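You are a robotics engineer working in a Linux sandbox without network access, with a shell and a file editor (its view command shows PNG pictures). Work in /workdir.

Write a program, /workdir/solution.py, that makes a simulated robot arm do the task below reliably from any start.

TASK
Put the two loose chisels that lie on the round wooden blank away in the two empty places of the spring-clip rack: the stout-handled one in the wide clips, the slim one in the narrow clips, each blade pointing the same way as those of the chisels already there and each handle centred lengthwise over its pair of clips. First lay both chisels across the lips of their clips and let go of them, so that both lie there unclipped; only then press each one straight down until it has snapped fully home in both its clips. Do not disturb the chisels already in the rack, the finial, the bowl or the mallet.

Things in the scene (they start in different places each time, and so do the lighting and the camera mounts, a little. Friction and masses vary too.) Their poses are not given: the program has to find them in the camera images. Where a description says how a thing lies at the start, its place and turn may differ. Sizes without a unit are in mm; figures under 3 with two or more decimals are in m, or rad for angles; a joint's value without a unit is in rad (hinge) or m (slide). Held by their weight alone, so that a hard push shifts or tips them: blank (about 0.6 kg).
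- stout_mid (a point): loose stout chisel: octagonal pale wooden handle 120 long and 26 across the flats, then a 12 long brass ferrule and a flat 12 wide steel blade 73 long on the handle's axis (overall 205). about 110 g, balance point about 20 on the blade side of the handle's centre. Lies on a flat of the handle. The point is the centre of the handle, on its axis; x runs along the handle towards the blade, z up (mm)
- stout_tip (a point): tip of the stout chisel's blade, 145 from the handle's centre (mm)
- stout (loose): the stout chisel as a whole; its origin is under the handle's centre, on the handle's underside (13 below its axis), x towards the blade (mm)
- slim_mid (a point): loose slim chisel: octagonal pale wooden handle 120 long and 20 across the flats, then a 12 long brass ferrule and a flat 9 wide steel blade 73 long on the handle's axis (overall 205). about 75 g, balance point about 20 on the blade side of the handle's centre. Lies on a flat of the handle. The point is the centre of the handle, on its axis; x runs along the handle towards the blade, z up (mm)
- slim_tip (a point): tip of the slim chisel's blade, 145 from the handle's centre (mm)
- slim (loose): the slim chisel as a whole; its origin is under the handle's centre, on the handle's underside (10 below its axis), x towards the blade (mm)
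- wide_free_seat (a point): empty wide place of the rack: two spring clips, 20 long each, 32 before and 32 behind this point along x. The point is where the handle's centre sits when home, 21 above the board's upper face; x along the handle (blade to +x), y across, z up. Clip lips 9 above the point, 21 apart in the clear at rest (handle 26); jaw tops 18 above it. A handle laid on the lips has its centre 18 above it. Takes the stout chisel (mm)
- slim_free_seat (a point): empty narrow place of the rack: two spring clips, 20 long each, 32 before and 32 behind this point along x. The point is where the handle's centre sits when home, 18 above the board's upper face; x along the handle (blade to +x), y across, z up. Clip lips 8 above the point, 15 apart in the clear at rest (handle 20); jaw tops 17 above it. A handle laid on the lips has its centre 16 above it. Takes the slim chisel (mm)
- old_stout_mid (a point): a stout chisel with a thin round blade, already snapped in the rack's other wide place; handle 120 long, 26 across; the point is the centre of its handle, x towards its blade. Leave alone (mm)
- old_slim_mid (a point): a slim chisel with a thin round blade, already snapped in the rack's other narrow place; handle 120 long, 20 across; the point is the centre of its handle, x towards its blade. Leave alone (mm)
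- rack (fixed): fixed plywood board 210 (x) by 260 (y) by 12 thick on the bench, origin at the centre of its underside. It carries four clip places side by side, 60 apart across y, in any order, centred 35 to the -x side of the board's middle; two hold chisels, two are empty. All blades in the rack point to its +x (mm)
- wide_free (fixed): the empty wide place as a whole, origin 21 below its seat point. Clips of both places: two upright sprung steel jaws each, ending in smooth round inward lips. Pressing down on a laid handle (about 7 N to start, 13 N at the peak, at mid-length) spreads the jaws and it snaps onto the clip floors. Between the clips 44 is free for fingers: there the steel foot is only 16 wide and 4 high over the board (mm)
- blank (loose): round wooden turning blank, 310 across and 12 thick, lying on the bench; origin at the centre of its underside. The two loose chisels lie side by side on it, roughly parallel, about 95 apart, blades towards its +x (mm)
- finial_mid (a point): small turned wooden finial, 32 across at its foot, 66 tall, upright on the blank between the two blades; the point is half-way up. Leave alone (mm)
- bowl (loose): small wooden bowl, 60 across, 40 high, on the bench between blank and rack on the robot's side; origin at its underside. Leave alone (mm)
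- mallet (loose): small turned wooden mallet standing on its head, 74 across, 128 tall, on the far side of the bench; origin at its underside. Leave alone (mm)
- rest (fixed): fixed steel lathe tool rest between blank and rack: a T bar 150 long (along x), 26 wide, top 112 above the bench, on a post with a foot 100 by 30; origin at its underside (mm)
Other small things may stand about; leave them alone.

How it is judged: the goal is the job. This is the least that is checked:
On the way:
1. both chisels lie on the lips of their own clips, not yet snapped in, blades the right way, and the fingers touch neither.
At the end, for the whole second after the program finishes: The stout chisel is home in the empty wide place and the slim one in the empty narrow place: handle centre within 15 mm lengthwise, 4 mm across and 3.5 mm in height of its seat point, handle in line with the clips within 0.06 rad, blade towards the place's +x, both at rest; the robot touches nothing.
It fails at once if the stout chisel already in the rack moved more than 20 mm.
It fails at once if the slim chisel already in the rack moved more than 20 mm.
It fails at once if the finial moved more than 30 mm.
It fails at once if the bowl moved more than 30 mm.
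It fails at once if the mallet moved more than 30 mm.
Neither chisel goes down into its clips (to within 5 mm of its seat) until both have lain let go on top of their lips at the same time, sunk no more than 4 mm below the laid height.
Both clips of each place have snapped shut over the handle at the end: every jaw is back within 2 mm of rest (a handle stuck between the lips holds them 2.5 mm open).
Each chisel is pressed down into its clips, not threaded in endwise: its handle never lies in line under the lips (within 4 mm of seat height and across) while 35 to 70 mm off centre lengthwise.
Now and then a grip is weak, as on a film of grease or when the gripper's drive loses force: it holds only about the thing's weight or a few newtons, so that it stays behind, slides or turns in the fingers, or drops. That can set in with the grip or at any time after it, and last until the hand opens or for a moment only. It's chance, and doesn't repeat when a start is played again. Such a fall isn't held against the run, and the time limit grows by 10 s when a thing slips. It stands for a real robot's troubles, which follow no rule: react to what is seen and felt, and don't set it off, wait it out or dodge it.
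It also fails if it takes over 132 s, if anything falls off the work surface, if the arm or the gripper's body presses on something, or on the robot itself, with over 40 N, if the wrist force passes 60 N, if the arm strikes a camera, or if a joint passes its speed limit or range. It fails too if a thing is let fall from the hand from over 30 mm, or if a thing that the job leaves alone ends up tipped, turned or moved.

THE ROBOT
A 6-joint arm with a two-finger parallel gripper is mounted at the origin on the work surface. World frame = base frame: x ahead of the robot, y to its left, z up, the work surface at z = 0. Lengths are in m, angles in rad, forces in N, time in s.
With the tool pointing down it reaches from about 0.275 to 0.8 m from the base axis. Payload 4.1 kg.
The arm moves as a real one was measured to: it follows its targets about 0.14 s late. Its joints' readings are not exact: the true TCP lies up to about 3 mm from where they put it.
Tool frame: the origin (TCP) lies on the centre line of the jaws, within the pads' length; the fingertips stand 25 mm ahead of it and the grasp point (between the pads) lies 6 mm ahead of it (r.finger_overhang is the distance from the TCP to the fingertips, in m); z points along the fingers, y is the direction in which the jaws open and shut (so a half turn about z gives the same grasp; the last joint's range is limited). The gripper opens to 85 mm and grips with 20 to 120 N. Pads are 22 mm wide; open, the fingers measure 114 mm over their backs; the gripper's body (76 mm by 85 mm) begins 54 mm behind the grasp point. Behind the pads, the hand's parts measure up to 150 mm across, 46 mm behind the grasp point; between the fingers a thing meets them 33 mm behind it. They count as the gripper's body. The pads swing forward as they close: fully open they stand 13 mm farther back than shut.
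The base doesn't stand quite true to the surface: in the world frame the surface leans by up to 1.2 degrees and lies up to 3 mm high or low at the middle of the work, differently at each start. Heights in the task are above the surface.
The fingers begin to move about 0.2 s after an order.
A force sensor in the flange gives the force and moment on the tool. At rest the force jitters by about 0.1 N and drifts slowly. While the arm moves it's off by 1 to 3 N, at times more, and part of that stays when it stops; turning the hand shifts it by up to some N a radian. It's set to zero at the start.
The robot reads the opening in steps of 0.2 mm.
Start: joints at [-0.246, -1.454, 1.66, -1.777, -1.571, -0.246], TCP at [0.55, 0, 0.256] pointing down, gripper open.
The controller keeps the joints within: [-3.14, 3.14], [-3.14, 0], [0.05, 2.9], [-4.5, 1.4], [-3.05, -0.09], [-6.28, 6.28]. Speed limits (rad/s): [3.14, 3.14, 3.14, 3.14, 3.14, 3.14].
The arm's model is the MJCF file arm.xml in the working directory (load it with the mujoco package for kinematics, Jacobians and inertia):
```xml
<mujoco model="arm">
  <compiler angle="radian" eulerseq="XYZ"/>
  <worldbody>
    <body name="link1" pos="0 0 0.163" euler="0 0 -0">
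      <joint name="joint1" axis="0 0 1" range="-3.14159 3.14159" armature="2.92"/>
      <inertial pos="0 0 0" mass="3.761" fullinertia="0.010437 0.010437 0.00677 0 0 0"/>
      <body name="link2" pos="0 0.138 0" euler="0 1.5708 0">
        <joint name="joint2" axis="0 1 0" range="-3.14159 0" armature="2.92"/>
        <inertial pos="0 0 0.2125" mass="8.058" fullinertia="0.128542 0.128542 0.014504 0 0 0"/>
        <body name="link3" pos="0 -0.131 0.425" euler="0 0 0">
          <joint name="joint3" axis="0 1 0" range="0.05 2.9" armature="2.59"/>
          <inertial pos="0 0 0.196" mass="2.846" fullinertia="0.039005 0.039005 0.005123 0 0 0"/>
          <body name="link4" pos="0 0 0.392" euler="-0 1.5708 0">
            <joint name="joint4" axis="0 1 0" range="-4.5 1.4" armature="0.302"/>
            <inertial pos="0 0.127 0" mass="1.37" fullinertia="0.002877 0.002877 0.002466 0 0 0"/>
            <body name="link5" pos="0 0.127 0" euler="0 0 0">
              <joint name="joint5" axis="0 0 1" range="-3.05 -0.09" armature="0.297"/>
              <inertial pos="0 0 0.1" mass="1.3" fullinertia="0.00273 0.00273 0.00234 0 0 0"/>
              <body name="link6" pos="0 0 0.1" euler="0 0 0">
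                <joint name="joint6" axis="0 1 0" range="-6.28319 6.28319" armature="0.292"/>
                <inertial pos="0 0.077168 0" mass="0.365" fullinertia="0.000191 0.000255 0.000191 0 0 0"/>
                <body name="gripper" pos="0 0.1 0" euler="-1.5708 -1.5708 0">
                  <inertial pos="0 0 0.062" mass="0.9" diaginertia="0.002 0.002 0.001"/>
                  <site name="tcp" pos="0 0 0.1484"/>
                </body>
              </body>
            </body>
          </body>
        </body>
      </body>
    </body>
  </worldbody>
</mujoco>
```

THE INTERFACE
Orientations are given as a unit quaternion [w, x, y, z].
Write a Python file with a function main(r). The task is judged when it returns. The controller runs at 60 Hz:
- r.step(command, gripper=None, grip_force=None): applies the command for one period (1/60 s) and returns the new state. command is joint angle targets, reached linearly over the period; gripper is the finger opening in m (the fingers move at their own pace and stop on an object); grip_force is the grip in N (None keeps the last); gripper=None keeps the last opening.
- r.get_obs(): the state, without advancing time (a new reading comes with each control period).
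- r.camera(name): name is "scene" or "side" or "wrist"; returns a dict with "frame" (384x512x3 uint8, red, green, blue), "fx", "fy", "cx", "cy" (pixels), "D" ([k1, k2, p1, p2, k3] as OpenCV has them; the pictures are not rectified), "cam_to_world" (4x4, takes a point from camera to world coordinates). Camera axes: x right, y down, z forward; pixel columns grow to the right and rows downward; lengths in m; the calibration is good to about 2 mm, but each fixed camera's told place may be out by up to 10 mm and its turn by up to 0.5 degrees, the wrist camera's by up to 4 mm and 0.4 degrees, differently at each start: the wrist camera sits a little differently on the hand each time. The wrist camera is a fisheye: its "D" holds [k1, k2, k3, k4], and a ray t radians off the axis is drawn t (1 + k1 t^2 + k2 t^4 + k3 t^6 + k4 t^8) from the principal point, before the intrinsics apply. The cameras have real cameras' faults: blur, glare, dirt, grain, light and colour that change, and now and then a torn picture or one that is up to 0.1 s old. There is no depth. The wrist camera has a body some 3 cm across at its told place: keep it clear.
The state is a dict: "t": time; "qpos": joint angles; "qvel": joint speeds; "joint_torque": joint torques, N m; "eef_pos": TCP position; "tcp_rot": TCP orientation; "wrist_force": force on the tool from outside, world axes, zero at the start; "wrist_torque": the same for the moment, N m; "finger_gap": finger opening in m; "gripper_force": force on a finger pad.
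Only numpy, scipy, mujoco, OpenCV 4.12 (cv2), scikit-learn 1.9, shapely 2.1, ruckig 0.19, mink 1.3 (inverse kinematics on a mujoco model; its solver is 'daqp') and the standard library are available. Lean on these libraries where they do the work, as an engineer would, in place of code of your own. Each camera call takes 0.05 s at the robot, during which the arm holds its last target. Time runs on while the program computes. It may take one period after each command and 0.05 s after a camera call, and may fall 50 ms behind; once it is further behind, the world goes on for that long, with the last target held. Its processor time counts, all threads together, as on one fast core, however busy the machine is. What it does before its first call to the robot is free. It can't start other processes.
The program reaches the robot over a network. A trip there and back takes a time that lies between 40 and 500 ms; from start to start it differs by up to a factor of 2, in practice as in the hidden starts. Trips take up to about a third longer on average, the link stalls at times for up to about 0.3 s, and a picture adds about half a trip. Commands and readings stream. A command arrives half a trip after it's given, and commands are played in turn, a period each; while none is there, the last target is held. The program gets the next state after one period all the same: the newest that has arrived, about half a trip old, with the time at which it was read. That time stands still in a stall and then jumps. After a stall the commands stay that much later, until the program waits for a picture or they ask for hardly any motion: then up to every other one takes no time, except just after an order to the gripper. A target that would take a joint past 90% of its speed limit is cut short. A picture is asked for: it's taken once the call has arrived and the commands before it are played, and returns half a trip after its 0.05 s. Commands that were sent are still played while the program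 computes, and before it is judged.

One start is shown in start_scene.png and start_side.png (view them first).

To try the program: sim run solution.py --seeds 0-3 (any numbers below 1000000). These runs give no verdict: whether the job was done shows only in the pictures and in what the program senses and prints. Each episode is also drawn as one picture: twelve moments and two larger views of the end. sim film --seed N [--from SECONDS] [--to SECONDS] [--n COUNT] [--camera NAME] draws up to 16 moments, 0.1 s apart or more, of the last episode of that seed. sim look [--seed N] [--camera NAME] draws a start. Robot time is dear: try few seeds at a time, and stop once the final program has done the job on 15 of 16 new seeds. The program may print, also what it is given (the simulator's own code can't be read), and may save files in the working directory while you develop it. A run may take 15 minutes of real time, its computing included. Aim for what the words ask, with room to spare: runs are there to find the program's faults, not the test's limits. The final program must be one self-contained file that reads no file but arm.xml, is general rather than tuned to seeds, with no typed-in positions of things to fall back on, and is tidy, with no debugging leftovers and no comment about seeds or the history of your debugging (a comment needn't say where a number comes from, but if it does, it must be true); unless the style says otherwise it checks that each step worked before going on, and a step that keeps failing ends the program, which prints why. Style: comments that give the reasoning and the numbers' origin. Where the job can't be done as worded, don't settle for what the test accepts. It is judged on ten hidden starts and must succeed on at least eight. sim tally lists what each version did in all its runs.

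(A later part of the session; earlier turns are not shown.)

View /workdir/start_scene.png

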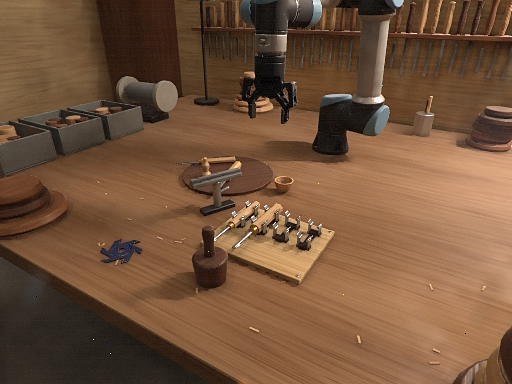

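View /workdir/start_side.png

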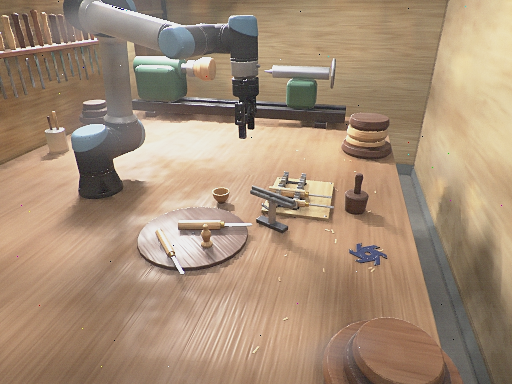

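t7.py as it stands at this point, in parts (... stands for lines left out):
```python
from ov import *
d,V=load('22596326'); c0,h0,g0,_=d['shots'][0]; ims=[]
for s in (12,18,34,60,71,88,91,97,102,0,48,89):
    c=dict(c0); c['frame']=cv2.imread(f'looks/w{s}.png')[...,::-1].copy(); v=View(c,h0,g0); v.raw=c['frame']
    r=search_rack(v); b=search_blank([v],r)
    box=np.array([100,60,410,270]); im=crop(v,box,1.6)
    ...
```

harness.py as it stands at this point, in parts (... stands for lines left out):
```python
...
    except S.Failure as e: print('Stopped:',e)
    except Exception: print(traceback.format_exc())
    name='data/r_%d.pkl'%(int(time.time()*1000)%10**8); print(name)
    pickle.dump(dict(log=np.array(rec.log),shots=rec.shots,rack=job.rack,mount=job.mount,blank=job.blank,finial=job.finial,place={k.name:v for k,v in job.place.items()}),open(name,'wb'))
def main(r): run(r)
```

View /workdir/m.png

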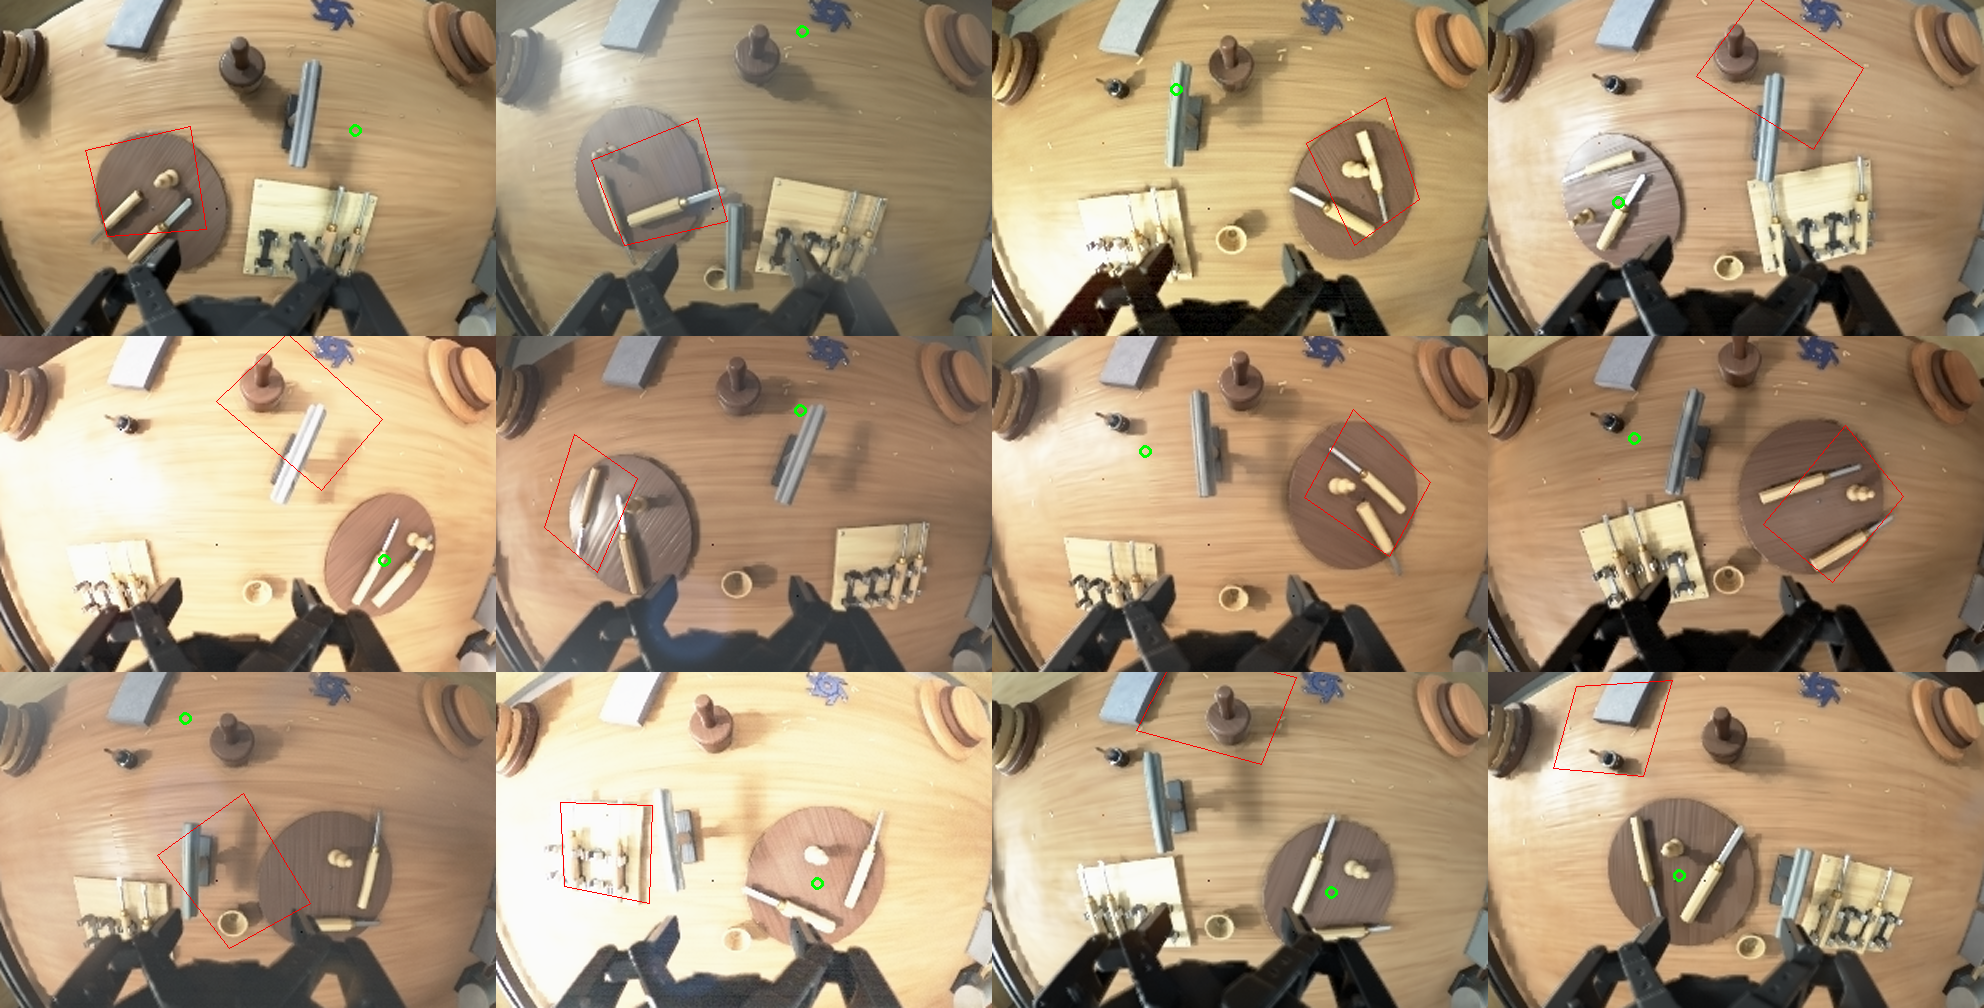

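```bash
cd /workdir; python - <<'E'
s=open('part1.py').read()
# colour rules for edges
a=s.index('def pieces('); b=s.index('def board_outline')
s=s[:a]+'''# How a thing's side of an edge differs from the other side: (paler +1 / darker -1, greyer).
PALE, DARK, STEEL, ANY = (1, 0, 0), (-1, 0, 0), (0, 1, 0), (0, 0, 0)


def pieces(a, b, inward, look, length=0.02):
    """The edge a-b cut into short pieces, each as (start, end, a point 2 mm inside, look)."""
    a, b = np.array(a, float), np.array(b, float)
    ends = np.linspace(a, b, max(1, round(np.linalg.norm(b - a) / length)) + 1)
    middles = (ends[:-1] + ends[1:]) / 2
    return np.stack([ends[:-1], ends[1:], middles + 0.002 * np.array(inward),
                     np.tile(look, (len(middles), 1))], 1)


def plausible(inside, outside, look):
    """0 to 1: whether two colours differ the way that they should across an edge.  One that
    doesn't is a shadow's or a neighbour's."""
    right_way = (inside - outside)[..., 1:].sum(-1) * look[..., 0] >= 0
    greyer = np.clip((warmth(outside) - warmth(inside)) / 0.04, 0, 1)
    return right_way * np.where(look[..., 1] > 0, greyer, 1)


'''+s[b:]
s=s.replace("(-s, 0, 0), 1))","(-s, 0, 0), PALE))").replace("(0, -s, 0), 1))","(0, -s, 0), PALE))").replace("(0, -s, 0), -1, 0.014))","(0, -s, 0), DARK, 0.014))")
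s=s.replace("(0, s, 0), -1))","(0, s, 0), DARK))")
s=s.replace("(BLADE_TIP - 0.005, y, z), (0, -s, 0), 0))","(BLADE_TIP - 0.005, y, z),\n                            (0, -s, 0), STEEL))").replace("(-0.7, -0.7 * s, 0), 0))","(-0.7, -0.7 * s, 0), STEEL))")
s=s.replace("def chisel_outline(eye, kind, sign):","def chisel_outline(eye, kind, look):").replace(", sign))",", look))").replace('''in the chisel's frame."""
    half''','''in the chisel's frame.  `look` is how its
    handle differs from what lies behind."""
    half''')
s=s.replace("(2 * BLANK_RADIUS), -1, 1)","(2 * BLANK_RADIUS), DARK, 1)").replace("z), (0, -s, 0), 0)","z), (0, -s, 0), ANY)")
s=s.replace('''    change = colours[:, 2:] - colours[:, :-2]
    steps = steps[1:-1]
    # An edge of the wrong sign is a shadow's or a neighbour's.
    strength = np.linalg.norm(change, axis=-1) * (change[..., 1:].sum(-1) * outline[:, 3, :1] <= 0)
''','''    inside, outside, steps = colours[:, :-2], colours[:, 2:], steps[1:-1]
    strength = np.linalg.norm(inside - outside, axis=-1) * plausible(inside, outside, outline[:, 3:])
''')
s=s.replace('''            colours = np.log(view.sample(uv).mean(3).clip(0) + 20)
            change = colours[:, :, 0] - colours[:, :, 1]
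            contrast = np.linalg.norm(change, axis=-1) * view.visible(uv).all((2, 3))
            contrast *= change[..., 1:].sum(-1) * outline[:, 3, 0] >= 0
''','''            inside, outside = np.moveaxis(view.sample(uv).mean(3), 2, 0)
            contrast = np.linalg.norm(np.log((inside + 20) / (outside + 20)), axis=-1)
            contrast *= plausible(inside, outside, outline[:, 3]) * view.visible(uv).all((2, 3))
''')
s=s.replace("        return colours.reshape(*uv.shape[:-1], 3)","        return colours.clip(0).reshape(*uv.shape[:-1], 3)")
s=s.replace("colours[..., 2].clip(0)","colours[..., 2]").replace(".mean(2).clip(0)",".mean(2)").replace("[..., 0].clip(0)","[..., 0]").replace("[..., 1].clip(0)","[..., 1]")
a=s.index('def fit_chisel('); b=s.index('# ---------------------------------------------------------------------------- searching')
s=s[:a]+'''def fit_chisel(views, kind, frame, spread, look):
    """Fit a chisel that lies at `frame`, give or take `spread`.  Returns its pose relative to
    that frame, and the share of its outline that lies on an edge."""
    x = np.zeros(7)
    for reach in (3, 2):
        T = frame @ pose(x)
        found = [find_edges(view, T, chisel_outline(apply(inv(T), view.camera[:3, 3]), kind, look),
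                            reach) for view in views]

        def misfit(x):
            return outline_misfit(views, found, frame @ pose(x)) + x[6]

        x = solve(misfit, x, 0, np.r_[spread, 0.3], reach)
    return x[:6], (abs(misfit(x)) < 0.7).sum() / max(12, sum(f[3] for f in found))


def brassiness(views, kind, T):
    """0 to 1: how much yellower a chisel at T is at its ferrule than along its blade."""
    points = apply(T, [(x, 0, z) for x, z in ((0.064, kind.width / 3), (0.068, kind.width / 3),
                                              (0.09, 0), (0.11, 0), (0.13, 0))])
    warm = np.mean([warmth(view.sample(view.project(points)[None])[0]) for view in views], 0)
    return np.clip((warm[:2].mean() - warm[2:].max()) / 0.3, 0, 1)


'''+s[b:]
s=s.replace("EDGE_NOISE = 0.3    # pixels\n\n\n","").replace("    scale = max(EDGE_NOISE, reach / 6)","    scale = max(0.3, reach / 6)     # pixels; good edges scatter by less than 0.3")
# rack search over several views, with paleness
a=s.index('def bench_gradients'); b=s.index('def empty_places')
s=s[:a]+'''def bench_layers(views):
    """Log brightness and warmth over the whole bench: for each view their values, gradients
    along x and y, and where these are valid.  Then the cells' points."""
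    layers = []
    for view in views:
        colours, valid, points = view.plan(BENCH_CENTRE, BENCH_HALF, BOARD_TOP, BENCH_STEP / 2)
        value = np.dstack([np.log(colours.mean(2) + 20), warmth(colours)])
        value, valid = cv2.GaussianBlur(value, (0, 0), 2)[::2, ::2], valid[::2, ::2, None]
        gx, gy = np.gradient(value, axis=(0, 1))
        layers.append((value, gx * valid, gy * valid, valid))
    return layers, points[::2, ::2, :2]


def search_rack(views):
    """Rough pose of the rack: a pale rectangle of the right size, with the busy band of clips
    in its rear half and plain wood before and around that."""
    layers, cells = bench_layers(views)
    value, gx, gy, valid = (np.array(part)[..., 0] for part in zip(*layers))
    size, count = np.hypot(gx, gy), np.maximum(valid.sum(0), 1)
    # Doubled angles make the two senses of an edge count alike.
    cos2 = ((gx * gx - gy * gy) / (size ** 2 + 1e-4)).sum(0) / count
    sin2 = (2 * gx * gy / (size ** 2 + 1e-4)).sum(0) / count
    busy = (size / (size + 0.03)).sum(0) / count
    light = np.where(valid.any(0), (value * valid).sum(0) / count, np.median(value))
    X, Y = np.mgrid[-45:46, -45:46] * BENCH_STEP
    hx, hy = BOARD_HALF
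    best = (-np.inf, None)
    for yaw in span(1.0, 0.05):     # the clips' side of the rack is the robot's
        U, V = X * np.cos(yaw) + Y * np.sin(yaw), Y * np.cos(yaw) - X * np.sin(yaw)
        ends = np.exp(-0.5 * ((abs(U) - hx) / BENCH_STEP) ** 2) * (abs(V) < hy)
        sides = np.exp(-0.5 * ((abs(V) - hy) / BENCH_STEP) ** 2) * (abs(U) < hx)
        clips = (abs(U - PLACE_X) < 0.05) & (abs(V) < hy - 0.01)
        front = (U > 0.035) & (U < hx - 0.01) & (abs(V) < hy - 0.01)
        around = abs(np.maximum(abs(U) - hx, abs(V) - hy) - 0.028) < 0.011
        score = (correlate(cos2 * np.cos(2 * yaw) + sin2 * np.sin(2 * yaw), versus(ends, sides))
                 + 3 * correlate(busy, versus(clips, front | around))
                 + 0.6 * np.tanh(correlate(light - light.mean(), versus(front, around)) / 0.15))
        if score.max() > best[0]:
            best = (score.max(), np.r_[cells.reshape(-1, 2)[score.argmax()], 0, 0, 0, yaw])
    return best[1]


def search_blank(views, rack):
    """Centre of the blank: a circle of the right size, darker and less yellow than the bench."""
    layers, cells = bench_layers(views)
    X, Y = np.mgrid[-45:46, -45:46] * BENCH_STEP
    radius = np.hypot(X, Y) + 1e-9
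    ring = np.exp(-0.5 * ((radius - BLANK_RADIUS) / (1.5 * BENCH_STEP)) ** 2) / radius
    score = 0
    for _, gx, gy, _ in layers:
        size = np.hypot(gx, gy) + 0.015
        score += correlate((gx / size).sum(2), ring * X) + correlate((gy / size).sum(2), ring * Y)
    score[np.linalg.norm(cells - rack[:2], axis=-1) < BLANK_RADIUS + BOARD_HALF[0]] = -np.inf
    return cells.reshape(-1, 2)[score.argmax()]


'''+s[b:]
s=s.replace("BENCH_CENTRE, BENCH_HALF = (0.55, 0.0), (0.34, 0.56)","BENCH_CENTRE, BENCH_HALF = (0.55, 0.0), (0.34, 0.56)\nBENCH_STEP = 0.004")
s=s.replace("bar / bar.sum() - around / around.sum()","versus(bar, around)")
s=s.replace('''def correlate(''','''def versus(a, b):
    """Kernel that takes the mean over one region less the mean over another."""
    return a / a.sum() - b / b.sum()


def correlate(''')
s=s.replace("BLANK_RADIUS - FINIAL_RADIUS / 2","BLANK_RADIUS - FINIAL_RADIUS")
s=s.replace("FINIAL_RADIUS, FINIAL_HEIGHT = 0.016, 0.066","FINIAL_RADIUS = 0.016")
open('part1.py','w').write(s)

s=open('part2.py').read()
a=s.index('# ---------------------------------------------------------------------------- the job')
s=s[:a]
s=s.replace('''        # Keeping the yaw within half a turn of straight ahead keeps the last joint in range.
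        if abs(goal[5] - self.target[5]) > np.pi and abs(goal[5]) > 2.6:
            goal[5] -= 2 * np.pi * np.sign(goal[5])
''','''        # Turn the short way, unless a large turn would wind the last joint up too far.
        turn = wrap(goal[5] - self.target[5])
        if abs(turn) < 0.5 or abs(self.target[5] + turn) < 3.9:
            goal[5] = self.target[5] + turn
''')
a=s.index('    def rise('); b=s.index('    def order_fingers')
s=s[:a]+'''    def move_to_height(self, height, speed=0.45, stop=None):
        return self.move(shift(z=height - self.target[2]) @ self.hand, speed, stop)

    def stiffness(self):
        """Vertical stiffness at the TCP.  Pressing on the rack gave about 13 N/mm at mid
        reach, which is what 7000 N m/rad in each joint comes to."""
        jacobian = np.zeros((3, 6))
        self.tool_at(self.joints)
        mujoco.mj_comPos(self.model, self.data)
        mujoco.mj_jacSite(self.model, self.data, jacobian, None, 0)
        return 7000 / (jacobian[2] ** 2).sum()

    def feel_down(self, height, speed, zero, limit, most=30):
        """Lower the TCP to `height`, stopping once the upward force is `limit` above `zero`.
        Returns the height read at that moment, or None if it met nothing.  The commands never
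        lead the readings by more than would give the force `most`, however late those are."""
        lead = most / self.stiffness()

        def pushed():
            return self.force[2] - zero[2] > limit

        deadline = self.state["t"] + 4 + (self.target[2] - height) / min(speed, lead)
        while self.target[2] > height and not pushed():
            if self.state["t"] > deadline:      # held up by something that gives
                return self.state["eef_pos"][2]
            z = max(height, self.state["eef_pos"][2] - lead, self.target[2] - speed * DT)
            self.step(np.r_[self.target[:2], min(z, self.target[2]), self.target[3:]])
        self.wait_until(lambda: pushed() or self.lag < 0.0002, 0.9)
        return self.state["eef_pos"][2] if pushed() else None

'''+s[b:]
s=s.replace('''        self.wait(0.1)

    def move(''','''        self.wait(0.1)
        return self.force

    def move(''').replace('"""Wait until the readings have caught up with the commands."""','''"""Wait until the readings have caught up with the commands; returns the force then,
        which serves as the sensor's zero for the next few centimetres."""''')
open('part2.py','w').write(s)
E
cat > part3.py <<'E'
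# ---------------------------------------------------------------------------- grasp planning

GRASP_X = 0.008     # towards the balance point, as far as lets the pads pass between the clips
TIP_CLEARANCE = 0.0045      # fingertips over whatever the handle lies on; sight is good to 2 mm


def clearance(hand, gap, obstacles):
    """Least distance between the hand, lowered from straight above, and obstacles given as
    spheres (x, y, z, radius).  The hand is a stack of boxes that widens upwards."""
    half = gap / 2
    # x of the centre, half sizes in x and y, and the height above the fingertips where it starts
    boxes = np.array([(0, PAD_HALF, half + 0.009, 0),
                      (0, PAD_HALF, half + 0.0145, 0.012),
                      (0, 0.014, half + 0.024, 0.032),
                      (0, 0.014, half + 0.033, 0.043),
                      (0, 0.020, half + 0.012, 0.043),
                      (0, 0.014, 0.068, 0.075),
                      (0, 0.038, 0.043, 0.073),
                      (CAMERA_AHEAD, 0.020, 0.032, 0.120)])
    centres = obstacles[:, :3] - np.arange(0, 0.1, 0.012)[:, None, None] * (0, 0, 1)
    x, y, z = np.moveaxis(apply(inv(hand), centres)[:, :, None], -1, 0)
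    outside = np.array([abs(x - boxes[:, 0]) - boxes[:, 1], abs(y) - boxes[:, 2],
                        boxes[:, 3] - tip_reach(gap) - z])
    return (np.linalg.norm(outside.clip(0), axis=0) - obstacles[:, 3:]).min()


def plan_grasp(kind, chisel, obstacles):
    """Hand pose and opening for taking a handle near its middle, with the blade on the camera's
    side.  Upright is best; where something stands close, the hand opens less or leans away.
    Returns them with the clearance left."""
    obstacles = obstacles[np.linalg.norm(obstacles[:, :2] - chisel[:2, 3], axis=1) < 0.2]
    obstacles = np.r_[obstacles, [(0, 0, -1, 0)]]
    tilt = unpose(chisel)[4]
    best = (-np.inf,)
    for pitch, roll, x, gap in product((0, 0.2, -0.2, 0.4, -0.4), (0, 0.15, -0.15),
                                       (GRASP_X, 0.004, 0, -0.004, -GRASP_X), (0.042, 0.034)):
        cost = 0.008 * abs(pitch) + 0.025 * abs(roll) + 0.1 * (GRASP_X - x) + 0.1 * (0.042 - gap)
        if 0.008 - cost <= best[0] or abs(pitch + tilt) > 0.55:
            continue
        # The lowest corner of a fingertip stays clear of the surface, open or shut.
        lowest = PAD_HALF * abs(np.sin(pitch)) + (gap / 2 + 0.004) * abs(np.sin(roll))
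        below = (kind.width / 2 - TIP_CLEARANCE - 0.7 * lowest) / np.cos(pitch)
        hand = (chisel @ pose([x, 0, 0, roll, pitch, 0])
                @ shift(z=tip_reach(kind.width) - max(below, 0.003)))
        room = clearance(hand, gap, obstacles)
        if min(room, 0.008) - cost > best[0]:
            best = (min(room, 0.008) - cost, hand, gap, room)
    return best[1:]


# ---------------------------------------------------------------------------- the job

CAMERA_AHEAD, CAMERA_ASIDE = 0.072, -0.012     # the wrist camera, in the hand's frame
TRAVEL = 0.172      # TCP over the bench, so that a held chisel clears the mallet (128 tall)
OVER_RACK = 0.135   # TCP over the bench, so that open fingers clear the tool rest
GRIP_FORCE = 70
SQUEEZE = 0.002     # at that force the opening reads this much less than the handle's width
ATTEMPTS = 5


@dataclass(eq=False)
class Chisel:
    """A loose chisel as last seen.  Its kind is a guess until the fingers have measured it."""
    kind: Kind
    pose: np.ndarray
    score: float            # near 3 for a clear sighting
    on_blank: bool = False  # still where it started, so its height is well known


class Mishap(Exception):
    """A chisel is not where it was meant to be; `near` is where to look for it."""

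    def __init__(self, what, near):
        super().__init__(what)
        self.near = near


class Job:
    def __init__(self, robot):
        self.arm = Arm(robot)
        self.mount = np.zeros(6)    # error of the camera's told pose, in the camera's frame
        self.rack = self.blank = self.rest = self.finial = self.blank_view = None
        self.place = {}             # kind: y of its empty place
        self.loose = []
        self.racked = set()         # kinds that lie on or in their clips

    def say(self, text):
        print(f"{self.arm.state['t']:5.1f} s  {text}")

    def bench(self, xy):
        """Height of the bench, which leans as the rack does."""
        T = pose(self.rack)
        return T[2, 3] - (np.asarray(xy[:2]) - T[:2, 3]) @ T[:2, 2] / T[2, 2]

    def seat(self, kind, height):
        """Pose of a chisel centred over its place, at a height in the rack's frame."""
        return pose(self.rack) @ shift(PLACE_X, self.place[kind], height)

    def rise(self, height, stop=None):
        """Straight up, until the TCP is `height` over the bench."""
        z = self.bench(self.arm.target) + height
        return z < self.arm.target[2] + 0.001 or self.arm.move_to_height(z, stop=stop)

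    def look(self):
        view = self.arm.look()
        view.camera = view.told @ pose(self.mount)
        return view

    def look_from(self, point, yaw, height):
        """A picture with open fingers, the camera above `point`, the TCP `height` over the bench."""
        hand = pose([*point[:2], 0, 0, 0, yaw]) @ shift(-CAMERA_AHEAD, -CAMERA_ASIDE)
        reach = np.linalg.norm(hand[:2, 3])
        hand[:2, 3] *= np.clip(reach, 0.32, 0.77) / reach
        hand[2, 3] = self.bench(hand[:2, 3]) + height
        self.rise(height)
        self.arm.order_fingers(FULL_OPEN)
        self.arm.move(hand)
        return self.look()

    # -- finding things

    def survey_rack(self):
        """Find the rack, calibrate the camera on it and tell its two empty places apart."""
        # Drawn back from its start, the hand hides none of the bench.
        self.arm.move(shift(-0.12, 0, 0.02) @ self.arm.hand)
        views = [self.look()]
        for _ in range(3):
            self.rack = rough = search_rack(views)
            views.append(self.look_from(apply(pose(rough), (-0.02, 0, 0)), rough[5], TRAVEL))
            rough, _ = scan(views, np.eye(4), board_outline(np.zeros(3)), rough,
                            {0: span(0.03, 0.003), 5: span(0.08, 0.02)},
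                            {1: span(0.04, 0.003), 5: span(0.04, 0.02)},
                            {0: span(0.012, 0.003), 1: span(0.012, 0.003), 5: span(0.02, 0.01)})
            self.rack, self.mount, share = fit_rack(views, rough, np.zeros(6))
            if share > 0.6:
                break
        else:
            raise Failure("cannot find the rack")
        free = sorted(empty_places(views[-1:], self.rack))
        for spread in (0.6, 0.2):
            for y, turn in zip(free, (-spread, spread)):
                point = apply(pose(self.rack), (PLACE_X, y, 0))
                views.append(self.look_from(point, self.rack[5] + turn, 0.09))
            self.rack, self.mount, share = fit_rack(views, self.rack, self.mount, free)
            evidence = [wide_evidence(views[1:], self.rack, y) for y in free]
            if share > 0.6 and abs(evidence[0] - evidence[1]) > 0.25:
                break
        else:
            raise Failure("cannot tell the wide place from the narrow one")
        self.place = {STOUT: free[np.argmax(evidence)], SLIM: free[np.argmin(evidence)]}
        self.say(f"rack at {self.rack[:2].round(3)}, outline {share:.0%} matched; wide place "
                 f"{self.place[STOUT]:+.2f}, narrow {self.place[SLIM]:+.2f} "
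                 f"(margin {abs(evidence[0] - evidence[1]):.2f})")
        return views

    def survey_blank(self, earlier):
        """Find the blank, the two chisels on it, the finial and the tool rest."""
        views = []
        for turn in (0, 0.8, -0.8):
            centre = search_blank(earlier[:2] + views, self.rack)
            views.append(self.look_from(centre + turn * np.array([0, 0.05]), turn, TRAVEL))
            centre = search_blank(earlier[:2] + views, self.rack)
            self.blank, share = fit_blank(views, self.rack, centre)
            self.loose = []
            for rough in search_chisels(views[-1], centre, 0.26, self.blank[2, 3] + 0.024, 5):
                if np.linalg.norm(rough[:2] - centre) < BLANK_RADIUS:
                    self.loose.append(self.fit_on_blank(views, pose(rough)))
            self.loose.sort(key=lambda chisel: -chisel.score)
            self.loose[1:] = [chisel for chisel in self.loose[1:] if np.linalg.norm(
                chisel.pose[:2, 3] - self.loose[0].pose[:2, 3]) > 0.04][:1]
            if share > 0.4 and len(self.loose) == 2 and self.loose[1].score > 1.9:
                break
        else:
            raise Failure("cannot find two chisels on the blank")
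        self.blank_view = views[-1]
        self.rest = search_rest(earlier[:2] + views, self.bench(BENCH_CENTRE))
        self.say(f"blank at {centre.round(3)}, rim {share:.0%} matched; chisels' scores "
                 f"{self.loose[0].score:.1f} and {self.loose[1].score:.1f}")

    def fit_on_blank(self, views, rough):
        """The chisel that lies flat on the blank near a rough pose."""
        fits = []
        for kind in (STOUT, SLIM):
            guess = unpose(inv(self.blank) @ rough)
            guess[2:5] = BLANK_TOP + kind.width / 2, 0, 0
            T, contrast = scan_chisel(views, kind, self.blank @ pose(guess), PALE, *FLAT_SCAN)
            p, share = fit_chisel(views, kind, T, (0.02, 0.02, 0.0007, 0.001, 0.003, 0.1), PALE)
            T = T @ pose(p)
            fits.append(Chisel(kind, T, share + contrast + brassiness(views, kind, T), True))
        return max(fits, key=lambda chisel: chisel.score)

    def look_over(self, T):
        """A picture along a chisel's length, with the hand turned as it will be to take it."""
        return self.look_from(apply(T, (0.04, 0, 0)), unpose(T)[5], TRAVEL - 0.012)

    def is_another(self, T):
        """Whether a chisel seen at T is one whose place is known: in the rack or on the blank."""
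        taken = [y for y in PLACE_YS if y not in self.place.values()]
        taken += [self.place[kind] for kind in self.racked]
        others = [pose(self.rack) @ shift(PLACE_X, y, STOUT.seat) for y in taken]
        for other in others + [chisel.pose for chisel in self.loose]:
            ends = apply(inv(other) @ T, [(-0.04, 0, 0), (0.04, 0, 0)])
            if abs(ends[:, 1]).max() < 0.022 and abs(ends[:, 0].mean()) < 0.12:
                return True
        return False

    def find_again(self, kind, near):
        """Search for a chisel that has gone astray and may lie on anything, at any slant."""
        self.rise(TRAVEL)
        spots = [near, self.rest[:3, 3], self.blank[:3, 3], self.rack[:3], near]
        for spot, yaw in zip(spots, (0, 0, 0, 0, np.pi / 2)):
            first = self.look_from(spot, yaw, TRAVEL + 0.02)
            eye, ground = first.camera[:3, 3], self.bench(spot)
            leads = []
            for level in (0.018, 0.058):    # on bench or blank; on top of the clips
                for rough in search_chisels(first, spot, 0.28, ground + level, 6):
                    for extra in (-0.007, 0.007):
                        T = pose(rough)
                        T[:3, 3] += (eye - T[:3, 3]) * extra / (eye[2] - T[2, 3])
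                        if not self.is_another(T):
                            T, contrast = scan_chisel([first], kind, T, ANY, *FLAT_SCAN)
                            leads.append((contrast + brassiness([first], kind, T), T))
            leads = [lead for lead in leads if not self.is_another(lead[1])]
            score, T = max(leads, key=lambda lead: lead[0], default=(0, None))
            if score < 1.1:
                continue
            # A second view, from well to one side of the first, gives its height and slant.
            aside = 0.06 if apply(inv(T), eye)[1] < 0 else -0.06
            views = [first, self.look_over(T @ shift(0, aside))]
            chisel = fit_anywhere(views, kind, T)
            self.say(f"{kind.name} chisel sighted at {chisel.pose[:3, 3].round(3)}, "
                     f"score {chisel.score:.1f}")
            if chisel.score > 1.8 and not self.is_another(chisel.pose):
                # It cannot lie lower than flat on the bench.
                lowest = self.bench(chisel.pose[:2, 3]) + kind.width / 2
                chisel.pose[2, 3] = max(chisel.pose[2, 3], lowest)
                return chisel
        raise Failure(f"cannot find the {kind.name} chisel again")

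    def obstacles(self):
        """Spheres that cover what stands near the chisels."""
        def row(T, start, end, radius):
            count = int(np.linalg.norm(np.subtract(end, start)) / radius) + 2
            return np.c_[apply(T, np.linspace(start, end, count)), np.full(count, radius)]

        rack, finial = pose(self.rack), shift(*self.finial)
        rows = [row(finial, (0, 0, 0.008), (0, 0, 0.028), FINIAL_RADIUS),
                row(finial, (0, 0, 0.040), (0, 0, 0.055), 0.012),
                row(self.rest, (-0.066, 0, 0.099), (0.066, 0, 0.099), 0.015),
                row(self.rest, (0, 0, 0.02), (0, 0, 0.09), 0.013),
                row(self.rest, (-0.04, 0, 0), (0.04, 0, 0), 0.016)]
        for y, end, side in product(PLACE_YS, (-1, 1), (-1, 1)):
            rows.append(row(rack @ shift(PLACE_X, y + side * 0.016, 0.045),
                            (end * (CLIP_NEAR + 0.005), 0, 0), (end * (CLIP_FAR - 0.005), 0, 0),
                            0.005))
        others = [rack @ shift(PLACE_X, y, STOUT.seat)
                  for y in PLACE_YS if y not in self.place.values()]
        others += [self.seat(kind, kind.laid) for kind in self.racked]
        for T in others + [chisel.pose for chisel in self.loose]:
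            rows += [row(T, (-0.05, 0, 0), (0.06, 0, 0), 0.013),
                     row(T, (0.07, 0, 0), (0.14, 0, 0), 0.006)]
        return np.concatenate(rows)

    # -- laying

    def take(self, chisel):
        """Grip a chisel's handle.  Returns its pose in the hand."""
        arm, here = self.arm, chisel.pose[:3, 3]
        hand, gap, room = plan_grasp(chisel.kind, chisel.pose, self.obstacles())
        if room < -0.004:
            raise Failure(f"no room for the fingers round the {chisel.kind.name} chisel")
        arm.order_fingers(gap)
        arm.move(shift(z=arm.target[2] - hand[2, 3]) @ hand)
        arm.open_to(gap)
        # Off the blank neither its height nor its neighbours are known well: feel all the way.
        arm.move_to_height(hand[2, 3] + 0.03)
        if chisel.on_blank:
            arm.move_to_height(hand[2, 3] + 0.004, 0.06)
        touched = arm.feel_down(hand[2, 3], 0.008, arm.settle(), 3, 35)
        if touched is not None:
            if touched > hand[2, 3] + 0.007:
                raise Mishap("the fingers met something on the way down", here)
            # They stand on what it lies on, and will swing forward as they shut.
            arm.move_to_height(touched + 0.003)
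        width = arm.grip(GRIP_FORCE) + SQUEEZE
        kind = min((STOUT, SLIM), key=lambda k: abs(k.width - width))
        if abs(width - kind.width) > 0.004 or kind in self.racked:
            arm.open_to(gap)
            raise Mishap(f"the fingers shut on {1000 * width:.0f} mm", here)
        # The pads centre and straighten it; its underside is where it was expected.
        held = unpose(inv(hand) @ chisel.pose @ shift(z=(kind.width - chisel.kind.width) / 2))
        held[[1, 3, 5]] = 0
        chisel.kind = kind
        self.say(f"holding the {kind.name} chisel ({1000 * room:.0f} mm of room)")
        return pose(held)

    def in_hand(self, kind, held):
        """Look how the chisel sits in the hand.  Returns that pose, and whether it has moved."""
        view = self.look()
        T = view.hand @ held
        p, share = fit_chisel([view], kind, T, (0.005, 0.001, 0.001, 0.001, 0.03, 0.01), ANY)
        if share > 0.6 and brassiness([view], kind, T) > 0.5 and abs(p[4]) < 0.05:
            return held @ shift(p[0]), False
        T, _ = scan_chisel([view], kind, T @ shift(GRASP_X), ANY,
                           {0: span(0.03, 0.003) - GRASP_X, 4: np.arange(-0.3, 1.1, 0.04)},
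                           {0: span(0.003, 0.001), 2: span(0.006, 0.003), 4: span(0.04, 0.01)})
        p, share = fit_chisel([view], kind, T, (0.005, 0.001, 0.002, 0.001, 0.03, 0.01), ANY)
        seen = unpose(inv(view.hand) @ T @ pose(p))
        seen[[1, 3, 5]] = 0
        change = unpose(inv(held) @ pose(seen))
        if share < 0.5 or (abs(change[4]) < 0.06 and abs(change[0]) < 0.005):
            return held, False
        self.say(f"it has slid {1000 * change[0]:.0f} mm and turned {change[4]:.2f} rad")
        return pose(seen), True

    def carry_and_lay(self, chisel, held):
        """From the grip to lying let go on the lips."""
        arm, kind = self.arm, chisel.kind
        start = arm.hand

        def gone():
            return arm.gap < kind.width - SQUEEZE - 0.004

        def insist(kept):
            if not kept or gone():
                raise Mishap("it slipped out of the fingers", arm.state["eef_pos"])

        # Try the grip just off the surface, where a fall does no harm.
        insist(arm.move_to_height(start[2, 3] + 0.022, 0.1, gone))
        held, moved = self.in_hand(kind, held)
        insist(True)
        if moved or arm.state["gripper_force"] < 0.6 * GRIP_FORCE:
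            arm.move_to_height(start[2, 3] + 0.002, 0.04)
            arm.open_to(kind.width + 0.012)
            raise Mishap("the grip is weak, so it has been put back", start[:3, 3])
        insist(self.rise(TRAVEL, gone))
        height = max(arm.target[2], self.bench(self.rack) + TRAVEL)
        hand = self.hand_for_laying(kind, held)
        insist(arm.move(shift(z=height - hand[2, 3]) @ hand, stop=gone))
        held, moved = self.in_hand(kind, held)
        insist(True)
        hand = self.hand_for_laying(kind, held)
        if moved:
            insist(arm.move(shift(z=height - hand[2, 3]) @ hand, stop=gone))
        insist(arm.move(shift(z=0.03) @ hand, 0.3, gone))
        insist(arm.move_to_height(hand[2, 3] + (0.015 if moved else 0.006), 0.06, gone))
        # 2 N is well short of the 7 N that start to spread the jaws.
        touched = arm.feel_down(hand[2, 3] - 0.002, 0.002, arm.settle(), 2)
        if touched is not None:
            arm.move_to_height(touched + 0.0003)
        arm.open_to(kind.width + 0.012)

    def hand_for_laying(self, kind, held):
        """The hand pose that lays a held chisel centred on its lips, as nearly as can be with
        the pads between the clips and the hand not far from upright."""
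        seat = self.seat(kind, kind.laid)
        pads = -tip_reach(kind.width) + 0.007
        grip = apply(inv(held), (0, 0, pads))
        lean = np.clip(unpose(inv(held))[4], -0.6, 0.6)
        return seat @ pose([np.clip(grip[0], -0.009, 0.009), 0, grip[2], 0, lean, 0]) @ shift(z=-pads)

    def sits(self, view, kind, height):
        """Whether the picture shows the chisel centred over its clips at this height."""
        T = self.seat(kind, height)
        T, _ = scan_chisel([view], kind, T, ANY, {0: span(0.006, 0.001)})
        p, share = fit_chisel([view], kind, T, (0.005, 0.002, 0.004, 0.001, 0.02, 0.02), ANY)
        return share > 0.6 and self.in_place(kind, T @ pose(p), height)

    def in_place(self, kind, T, height):
        x, y, z, _, pitch, yaw = error = unpose(inv(self.seat(kind, height)) @ T)
        self.say(f"{kind.name} chisel seen {np.round(1000 * error[:3], 1)} mm, pitch "
                 f"{pitch:+.3f} and yaw {yaw:+.3f} from its place")
        return abs(x) < 0.007 and abs(y) < 0.003 and abs(z) < 0.005 and max(abs(pitch), abs(yaw)) < 0.06

    def look_at_place(self, kind):
        return self.look_from(apply(self.seat(kind, 0), (0.03, 0, 0)), self.rack[5], OVER_RACK)

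    def lay(self, chisel):
        """Get one chisel onto the lips of its clips, wherever it has to be fetched from."""
        for _ in range(ATTEMPTS):
            try:
                self.carry_and_lay(chisel, self.take(chisel))
                if self.sits(self.look_at_place(chisel.kind), chisel.kind, chisel.kind.laid):
                    break
                raise Mishap("it does not lie on its lips", self.seat(chisel.kind, 0)[:3, 3])
            except Mishap as mishap:
                self.say(f"{chisel.kind.name} chisel: {mishap}")
                chisel = self.find_again(chisel.kind, mishap.near)
                if self.in_place(chisel.kind, chisel.pose, chisel.kind.laid):
                    break
        else:
            raise Failure(f"could not lay the {chisel.kind.name} chisel in {ATTEMPTS} attempts")
        self.racked.add(chisel.kind)
        self.say(f"the {chisel.kind.name} chisel lies on its lips")

    def lay_again(self, kind):
        self.racked.discard(kind)
        chisel = self.find_again(kind, self.seat(kind, 0)[:3, 3])
        if not self.in_place(kind, chisel.pose, kind.laid):
            self.lay(chisel)
        self.racked.add(kind)

    # -- pressing

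    def press(self, kind):
        """Push a laid handle down at mid-length with the shut fingertips.  Returns whether it
        came to a firm stop at the height of the clip floors."""
        arm = self.arm
        top = kind.width / 2 + tip_reach(0)
        laid, home = self.seat(kind, kind.laid + top), self.seat(kind, kind.seat + top)
        arm.order_fingers(0.0, GRIP_FORCE)
        arm.move(shift(z=0.03) @ laid)
        arm.open_to(0.0)
        arm.move(shift(z=0.004) @ laid, 0.06)
        zero = arm.settle()
        # The snap peaks at about 15 N well above the floors; after it, 18 N means the floors.
        stop = arm.feel_down(home[2, 3] + 0.005, 0.006, zero, 30, 45)
        if stop is None:
            stop = arm.feel_down(home[2, 3] - 0.005, 0.002, zero, 18)
        arm.move(shift(z=0.03) @ laid)
        above = -0.005 if stop is None else stop - home[2, 3]
        self.say(f"{kind.name} chisel pressed; firm stop {1000 * above:+.1f} mm from home")
        return abs(above) < 0.003

    def run(self):
        self.survey_blank(self.survey_rack())
        while self.loose:
            self.rise(TRAVEL)
            views = [self.blank_view, self.look_over(self.loose[0].pose)]
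            if self.finial is None:
                self.finial = search_finial(views, self.blank, [c.pose for c in self.loose])
            expected = self.loose.pop(0)
            chisel = self.fit_on_blank(views, expected.pose)
            if chisel.score < expected.score - 0.4:     # something has knocked it since
                chisel = self.find_again(expected.kind, expected.pose[:3, 3])
            self.lay(chisel)
        # Nothing is pressed until one picture shows both lying on their lips.
        for _ in range(ATTEMPTS):
            middle = (self.seat(STOUT, 0) + self.seat(SLIM, 0)) / 2
            view = self.look_from(apply(middle, (0.03, 0, 0)), self.rack[5], OVER_RACK)
            astray = [kind for kind in (STOUT, SLIM) if not self.sits(view, kind, kind.laid)
                      and not self.sits(self.look_at_place(kind), kind, kind.laid)]
            if not astray:
                break
            self.lay_again(astray[0])
        else:
            raise Failure("the chisels do not stay on their lips")
        for kind in (STOUT, SLIM):
            for _ in range(3):
                if self.press(kind):
                    break
                self.lay_again(kind)
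            else:
                raise Failure(f"the {kind.name} chisel does not go home")
        for kind in (STOUT, SLIM):
            if not self.sits(self.look_at_place(kind), kind, kind.seat):
                raise Failure(f"the {kind.name} chisel felt home, but the picture does not show it")
        self.say("both chisels are home")


def main(r):
    try:
        Job(r).run()
    except Failure as failure:
        print(f"Stopped: {failure}")
E
python - <<'E'
s=open('part1.py').read()
s=s.replace("from dataclasses import dataclass\n","from dataclasses import dataclass\nfrom itertools import product\n")
s=s.replace('''def brassiness(''','''def scan_chisel(views, kind, T, look, *grids):
    """scan() for a chisel near the world pose T."""
    outline = chisel_outline(apply(inv(T), views[-1].camera[:3, 3]), kind, look)
    p, contrast = scan(views, T, outline, np.zeros(6), *grids)
    return T @ pose(p), contrast


# For a chisel of known height: sideways and turned, then lengthwise, then finely.
FLAT_SCAN = ({1: span(0.01, 0.002), 5: span(0.15, 0.025)}, {0: span(0.03, 0.002)},
             {1: span(0.004, 0.001), 5: span(0.04, 0.01)})


def brassiness(''')
open('part1.py','w').write(s)
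s=open('part3.py').read()
s=s.replace('''class Mishap(''','''def fit_anywhere(views, kind, T):
    """The chisel that the first view shows at T, with its height and slant from all views."""
    # Its two ends may each lie anywhere along the first view's lines of sight.
    eye = views[0].camera[:3, 3]
    ends = apply(T, [(0, 0, 0), (BLADE_TIP, 0, 0)])
    rays = (eye - ends) / (eye[2] - ends[:, 2:])
    tries = []
    for lift, slant in product(span(0.048, 0.008), span(0.06, 0.02)):
        middle, tip = ends + rays * [[lift], [lift + slant]]
        dx, dy, dz = tip - middle
        guess = pose([*middle, 0, -np.arctan2(dz, np.hypot(dx, dy)), np.arctan2(dy, dx)])
        tries.append(scan_chisel(views, kind, guess, ANY, {0: span(0.012, 0.004)}))
    fits = []
    for T, _ in sorted(tries, key=lambda t: -t[1])[:4]:
        T, contrast = scan_chisel(views, kind, T, ANY, {1: span(0.004, 0.001), 5: span(0.04, 0.01)},
                                  {0: span(0.012, 0.002), 2: span(0.006, 0.002)})
        p, share = fit_chisel(views, kind, T, (0.01, 0.01, 0.01, 0.001, 0.05, 0.05), ANY)
        T = T @ pose(p)
        fits.append(Chisel(kind, T, share + contrast + brassiness(views, kind, T)))
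    return max(fits, key=lambda chisel: chisel.score)


class Mishap(''')
open('part3.py','w').write(s)
E
cat part1.py part2.py part3.py > solution.py
cat > t8.py <<'E'
from ov import *
d,V=load('22596326'); c0,h0,g0,_=d['shots'][0]; out=[]
for s in range(120):
    c=dict(c0); c['frame']=cv2.imread(f'looks/w{s}.png')[...,::-1].copy(); v=View(c,h0,g0)
    r=search_rack([v]); b=search_blank([v],r)
    if not(.4<r[0]<.72 and .08<abs(r[1])<.38 and abs(r[5])<.31 and r[1]*b[1]<0 and .38<b[0]<.66): print(s,r,b)
E
python t8.py
sed -i "s/finial=job.finial,/finial=job.finial,rest=job.rest,/" harness.py
sim run harness.py --seeds 8; sim run harness.py --seeds 4;  sim run harness.py --seeds 0; sim run harness.py --seeds 52
```

```text
5 [0.57 0.4  0.   0.   0.   1.  ] [ 0.69 -0.05]
12 [ 0.79 -0.02  0.    0.    0.   -0.2 ] [0.51 0.18]
18 [ 0.49 -0.02  0.    0.    0.   -0.7 ] [0.57 0.22]
20 [0.55 0.2  0.   0.   0.   0.1 ] [ 0.82 -0.11]
23 [0.85 0.17 0.   0.   0.   0.65] [ 0.49 -0.15]
25 [ 0.8  -0.03  0.    0.    0.   -0.95] [ 0.57 -0.18]
34 [0.73 0.08 0.   0.   0.   1.  ] [ 0.55 -0.26]
36 [ 0.83 -0.04  0.    0.    0.   -0.8 ] [ 0.58 -0.12]
42 [0.46 0.06 0.   0.   0.   0.  ] [ 0.51 -0.2 ]
48 [0.47 0.07 0.   0.   0.   0.15] [ 0.48 -0.2 ]
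53 [0.57 0.21 0.   0.   0.   0.95] [ 0.5  -0.22]
54 [ 0.81 -0.01  0.    0.    0.    1.  ] [0.58 0.13]
56 [0.61 0.06 0.   0.   0.   0.15] [0.87 0.13]
60 [0.57 0.28 0.   0.   0.   0.95] [ 0.79 -0.13]
65 [ 0.57 -0.16  0.    0.    0.   -0.1 ] [0.69 0.14]
71 [ 0.78 -0.12  0.    0.    0.   -0.7 ] [ 0.47 -0.32]
74 [0.59 0.29 0.   0.   0.   0.95] [ 0.88 -0.04]
75 [0.56 0.18 0.   0.   0.   0.9 ] [ 0.5  -0.11]
86 [0.48 0.04 0.   0.   0.   0.1 ] [ 0.52 -0.24]
88 [0.61 0.36 0.   0.   0.   0.8 ] [ 0.77 -0.11]
91 [ 0.81 -0.05  0.    0.    0.   -0.75] [ 0.61 -0.25]
92 [ 0.86  0.06  0.    0.    0.   -0.3 ] [0.53 0.14]
93 [0.68 0.29 0.   0.   0.   1.  ] [ 0.45 -0.18]
96 [ 0.89  0.06  0.    0.    0.   -0.05] [ 0.43 -0.26]
97 [0.5  0.06 0.   0.   0.   0.2 ] [ 0.61 -0.17]
98 [0.79 0.06 0.   0.   0.   0.95] [0.55 0.2 ]
103 [ 0.68 -0.03  0.    0.    0.   -0.3 ] [0.47 0.26]
108 [0.81 0.02 0.   0.   0.   0.6 ] [ 0.46 -0.33]
109 [ 0.45 -0.05  0.    0.    0.   -0.1 ] [0.44 0.23]
110 [ 0.55 -0.02  0.    0.    0.    0.05] [0.53 0.25]
seed 8: ran (76.66 s, 1.25 s of it while the program computed)
  peaks (forces smoothed over 0.04 s; joint_speed as a share of its limit): {'wrist_N': 26.23, 'joint_speed': 0.65}
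  printed:
      7.7 s  rack at [0.65 0.3 ], outline 93% matched; wide place +0.09, narrow +0.03 (margin 0.87)
     11.2 s  blank at [ 0.52 -0.28], rim 67% matched; chisels' scores 2.8 and 2.8
     19.7 s  holding the stout chisel (7 mm of room)
     31.9 s  stout chisel seen [0.6 0.2 2.4] mm, pitch -0.012 and yaw -0.002 from its place
     31.9 s  the stout chisel lies on its lips
     40.0 s  holding the slim chisel (53 mm of room)
     52.1 s  slim chisel seen [ 0.6  0.5 -0.2] mm, pitch +0.002 and yaw -0.002 from its place
     52.1 s  the slim chisel lies on its lips
     53.4 s  stout chisel seen [0.5 0.1 2.5] mm, pitch -0.006 and yaw -0.002 from its place
     53.4 s  slim chisel seen [0.6 0.3 1. ] mm, pitch -0.007 and yaw +0.000 from its place
     62.9 s  stout chisel pressed; firm stop +1.3 mm from home
     71.6 s  slim chisel pressed; firm stop +1.2 mm from home
     73.5 s  stout chisel seen [ 1.  -0.1  1.9] mm, pitch +0.013 and yaw +0.010 from its place
     75.0 s  slim chisel seen [ 1.4  0.7 -1.1] mm, pitch +0.017 and yaw -0.006 from its place
     75.0 s  both chisels are home
    data/r_23292673.pkl
seed 8 drawn, picture: /workdir/pics/film_9_8.png
1 run
seed 4: ran (68.4 s, 1.13 s of it while the program computed)
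  peaks (forces smoothed over 0.04 s; joint_speed as a share of its limit): {'wrist_N': 26.31, 'joint_speed': 0.78}
  printed:
      6.9 s  rack at [0.69 0.16], outline 96% matched; wide place -0.09, narrow -0.03 (margin 0.92)
      9.6 s  blank at [ 0.44 -0.25], rim 83% matched; chisels' scores 2.8 and 2.6
     16.9 s  holding the stout chisel (11 mm of room)
     28.0 s  stout chisel seen [-0.4  0.5  1.4] mm, pitch -0.002 and yaw -0.001 from its place
     28.0 s  the stout chisel lies on its lips
     34.9 s  holding the slim chisel (66 mm of room)
     46.7 s  slim chisel seen [0.4 0.5 0. ] mm, pitch -0.001 and yaw -0.001 from its place
     46.7 s  the slim chisel lies on its lips
     47.8 s  stout chisel seen [-0.7  0.2  2.2] mm, pitch -0.008 and yaw +0.003 from its place
     47.8 s  slim chisel seen [ 0.2  0.6 -0.4] mm, pitch +0.008 and yaw -0.004 from its place
     56.1 s  stout chisel pressed; firm stop +2.2 mm from home
     63.9 s  slim chisel pressed; firm stop +1.9 mm from home
     65.6 s  stout chisel seen [-0.5  0.3  2.5] mm, pitch -0.005 and yaw -0.010 from its place
     66.9 s  slim chisel seen [0.9 0.5 0.9] mm, pitch +0.008 and yaw -0.009 from its place
     66.9 s  both chisels are home
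    data/r_23387035.pkl
seed 4 drawn, picture: /workdir/pics/film_10_4.png
1 run
seed 0: stopped at 152.01 s: out of time (152.01 s, 12.12 s of it while the program computed)
  peaks (forces smoothed over 0.04 s; joint_speed as a share of its limit): {'wrist_N': 5.16, 'joint_speed': 0.76}
  printed:
    /workdir/solution.py:581: RuntimeWarning: invalid value encountered in sqrt
      score = (2 * np.sqrt(handle * blade) + 0.5 * np.tanh((wood - steel) / 0.2)
      8.1 s  rack at [0.59 0.33], outline 87% matched; wide place +0.09, narrow -0.03 (margin 0.84)
     13.9 s  blank at [ 0.51 -0.16], rim 77% matched; chisels' scores 2.2 and 2.0
     21.7 s  holding the slim chisel (88 mm of room)
     23.1 s  it has slid 13 mm and turned 0.28 rad
     23.1 s  slim chisel: it slipped out of the fingers
     28.6 s  slim chisel sighted at [ 0.46 -0.14  0.03], score 1.7
     34.6 s  slim chisel sighted at [ 0.81 -0.01  0.09], score 1.1
     39.8 s  slim chisel sighted at [ 0.52 -0.24  0.02], score 2.1
     39.8 s  slim chisel seen [  74.2 -543.9  -20.6] mm, pitch +0.013 and yaw -0.089 from its place
     50.1 s  holding the slim chisel (90 mm of room)
     51.5 s  it has slid 12 mm and turned 0.17 rad
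     52.8 s  slim chisel: the grip is weak, so it has been put back
     58.3 s  slim chisel sighted at [ 0.46 -0.15  0.04], score 1.7
     64.3 s  slim chisel sighted at [ 0.82 -0.01  0.08], score 1.2
     69.5 s  slim chisel sighted at [ 0.52 -0.24  0.02], score 2.1
     69.5 s  slim chisel seen [  74.1 -543.4  -20.6] mm, pitch +0.015 and yaw -0.088 from its place
     80.0 s  holding the slim chisel (90 mm of room)
     81.3 s  it has slid 12 mm and turned 0.17 rad
     82.6 s  slim chisel: the grip is weak, so it has been put back
     88.1 s  slim chisel sighted at [ 0.46 -0.14  0.01], score 1.6
     94.2 s  slim chisel sighted at [ 0.81 -0.01  0.08], score 0.9
     99.5 s  slim chisel sighted at [ 0.52 -0.24  0.02], score 2.1
     99.5 s  slim chisel seen [  74.1 -543.2  -20.7] mm, pitch +0.013 and yaw -0.101 from its place
    109.7 s  holding the slim chisel (89 mm of room)
    111.0 s  it has slid 11 mm and turned 0.16 rad
    112.3 s  slim chisel: the grip is weak, so it has been put back
    117.9 s  slim chisel sighted at [ 0.46 -0.14  0.02], score 1.7
    124.0 s  slim chisel sighted at [ 0.8  -0.    0.09], score 0.8
    129.3 s  slim chisel sighted at [ 0.52 -0.24  0.02], score 2.1
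    129.3 s  slim chisel seen [  74.  -542.7  -20.6] mm, pitch +0.015 and yaw -0.101 from its place
    139.6 s  holding the slim chisel (89 mm of room)
    140.9 s  slim chisel: it slipped out of the fingers
    146.4 s  slim chisel sighted at [ 0.46 -0.14  0.02], score 1.6
seed 0 drawn, picture: /workdir/pics/film_11_0.png
1 run
seed 52: ran (66.43 s, 1.2 s of it while the program computed)
  peaks (forces smoothed over 0.04 s; joint_speed as a share of its limit): {'wrist_N': 26.52, 'joint_speed': 0.68}
  printed:
      7.0 s  rack at [ 0.52 -0.32], outline 99% matched; wide place +0.09, narrow -0.09 (margin 1.18)
     10.1 s  blank at [0.48 0.3 ], rim 51% matched; chisels' scores 2.8 and 2.7
     16.7 s  holding the stout chisel (44 mm of room)
     26.4 s  stout chisel seen [ 0.5 -0.   1.3] mm, pitch +0.012 and yaw +0.002 from its place
     26.4 s  the stout chisel lies on its lips
     33.6 s  holding the slim chisel (29 mm of room)
     43.7 s  slim chisel seen [0.3 0.1 1.6] mm, pitch +0.003 and yaw +0.002 from its place
     43.7 s  the slim chisel lies on its lips
     45.1 s  stout chisel seen [0.6 0.1 1.6] mm, pitch +0.007 and yaw +0.003 from its place
     45.1 s  slim chisel seen [ 1.5  0.7 -1.1] mm, pitch -0.007 and yaw +0.007 from its place
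     53.5 s  stout chisel pressed; firm stop +1.7 mm from home
     61.3 s  slim chisel pressed; firm stop +2.1 mm from home
     63.4 s  stout chisel seen [0.3 0.4 1.9] mm, pitch +0.006 and yaw +0.001 from its place
     64.9 s  slim chisel seen [0.6 0.7 2.9] mm, pitch -0.006 and yaw -0.004 from its place
     64.9 s  both chisels are home
    data/r_23689210.pkl
seed 52 drawn, picture: /workdir/pics/film_12_52.png
1 run
```

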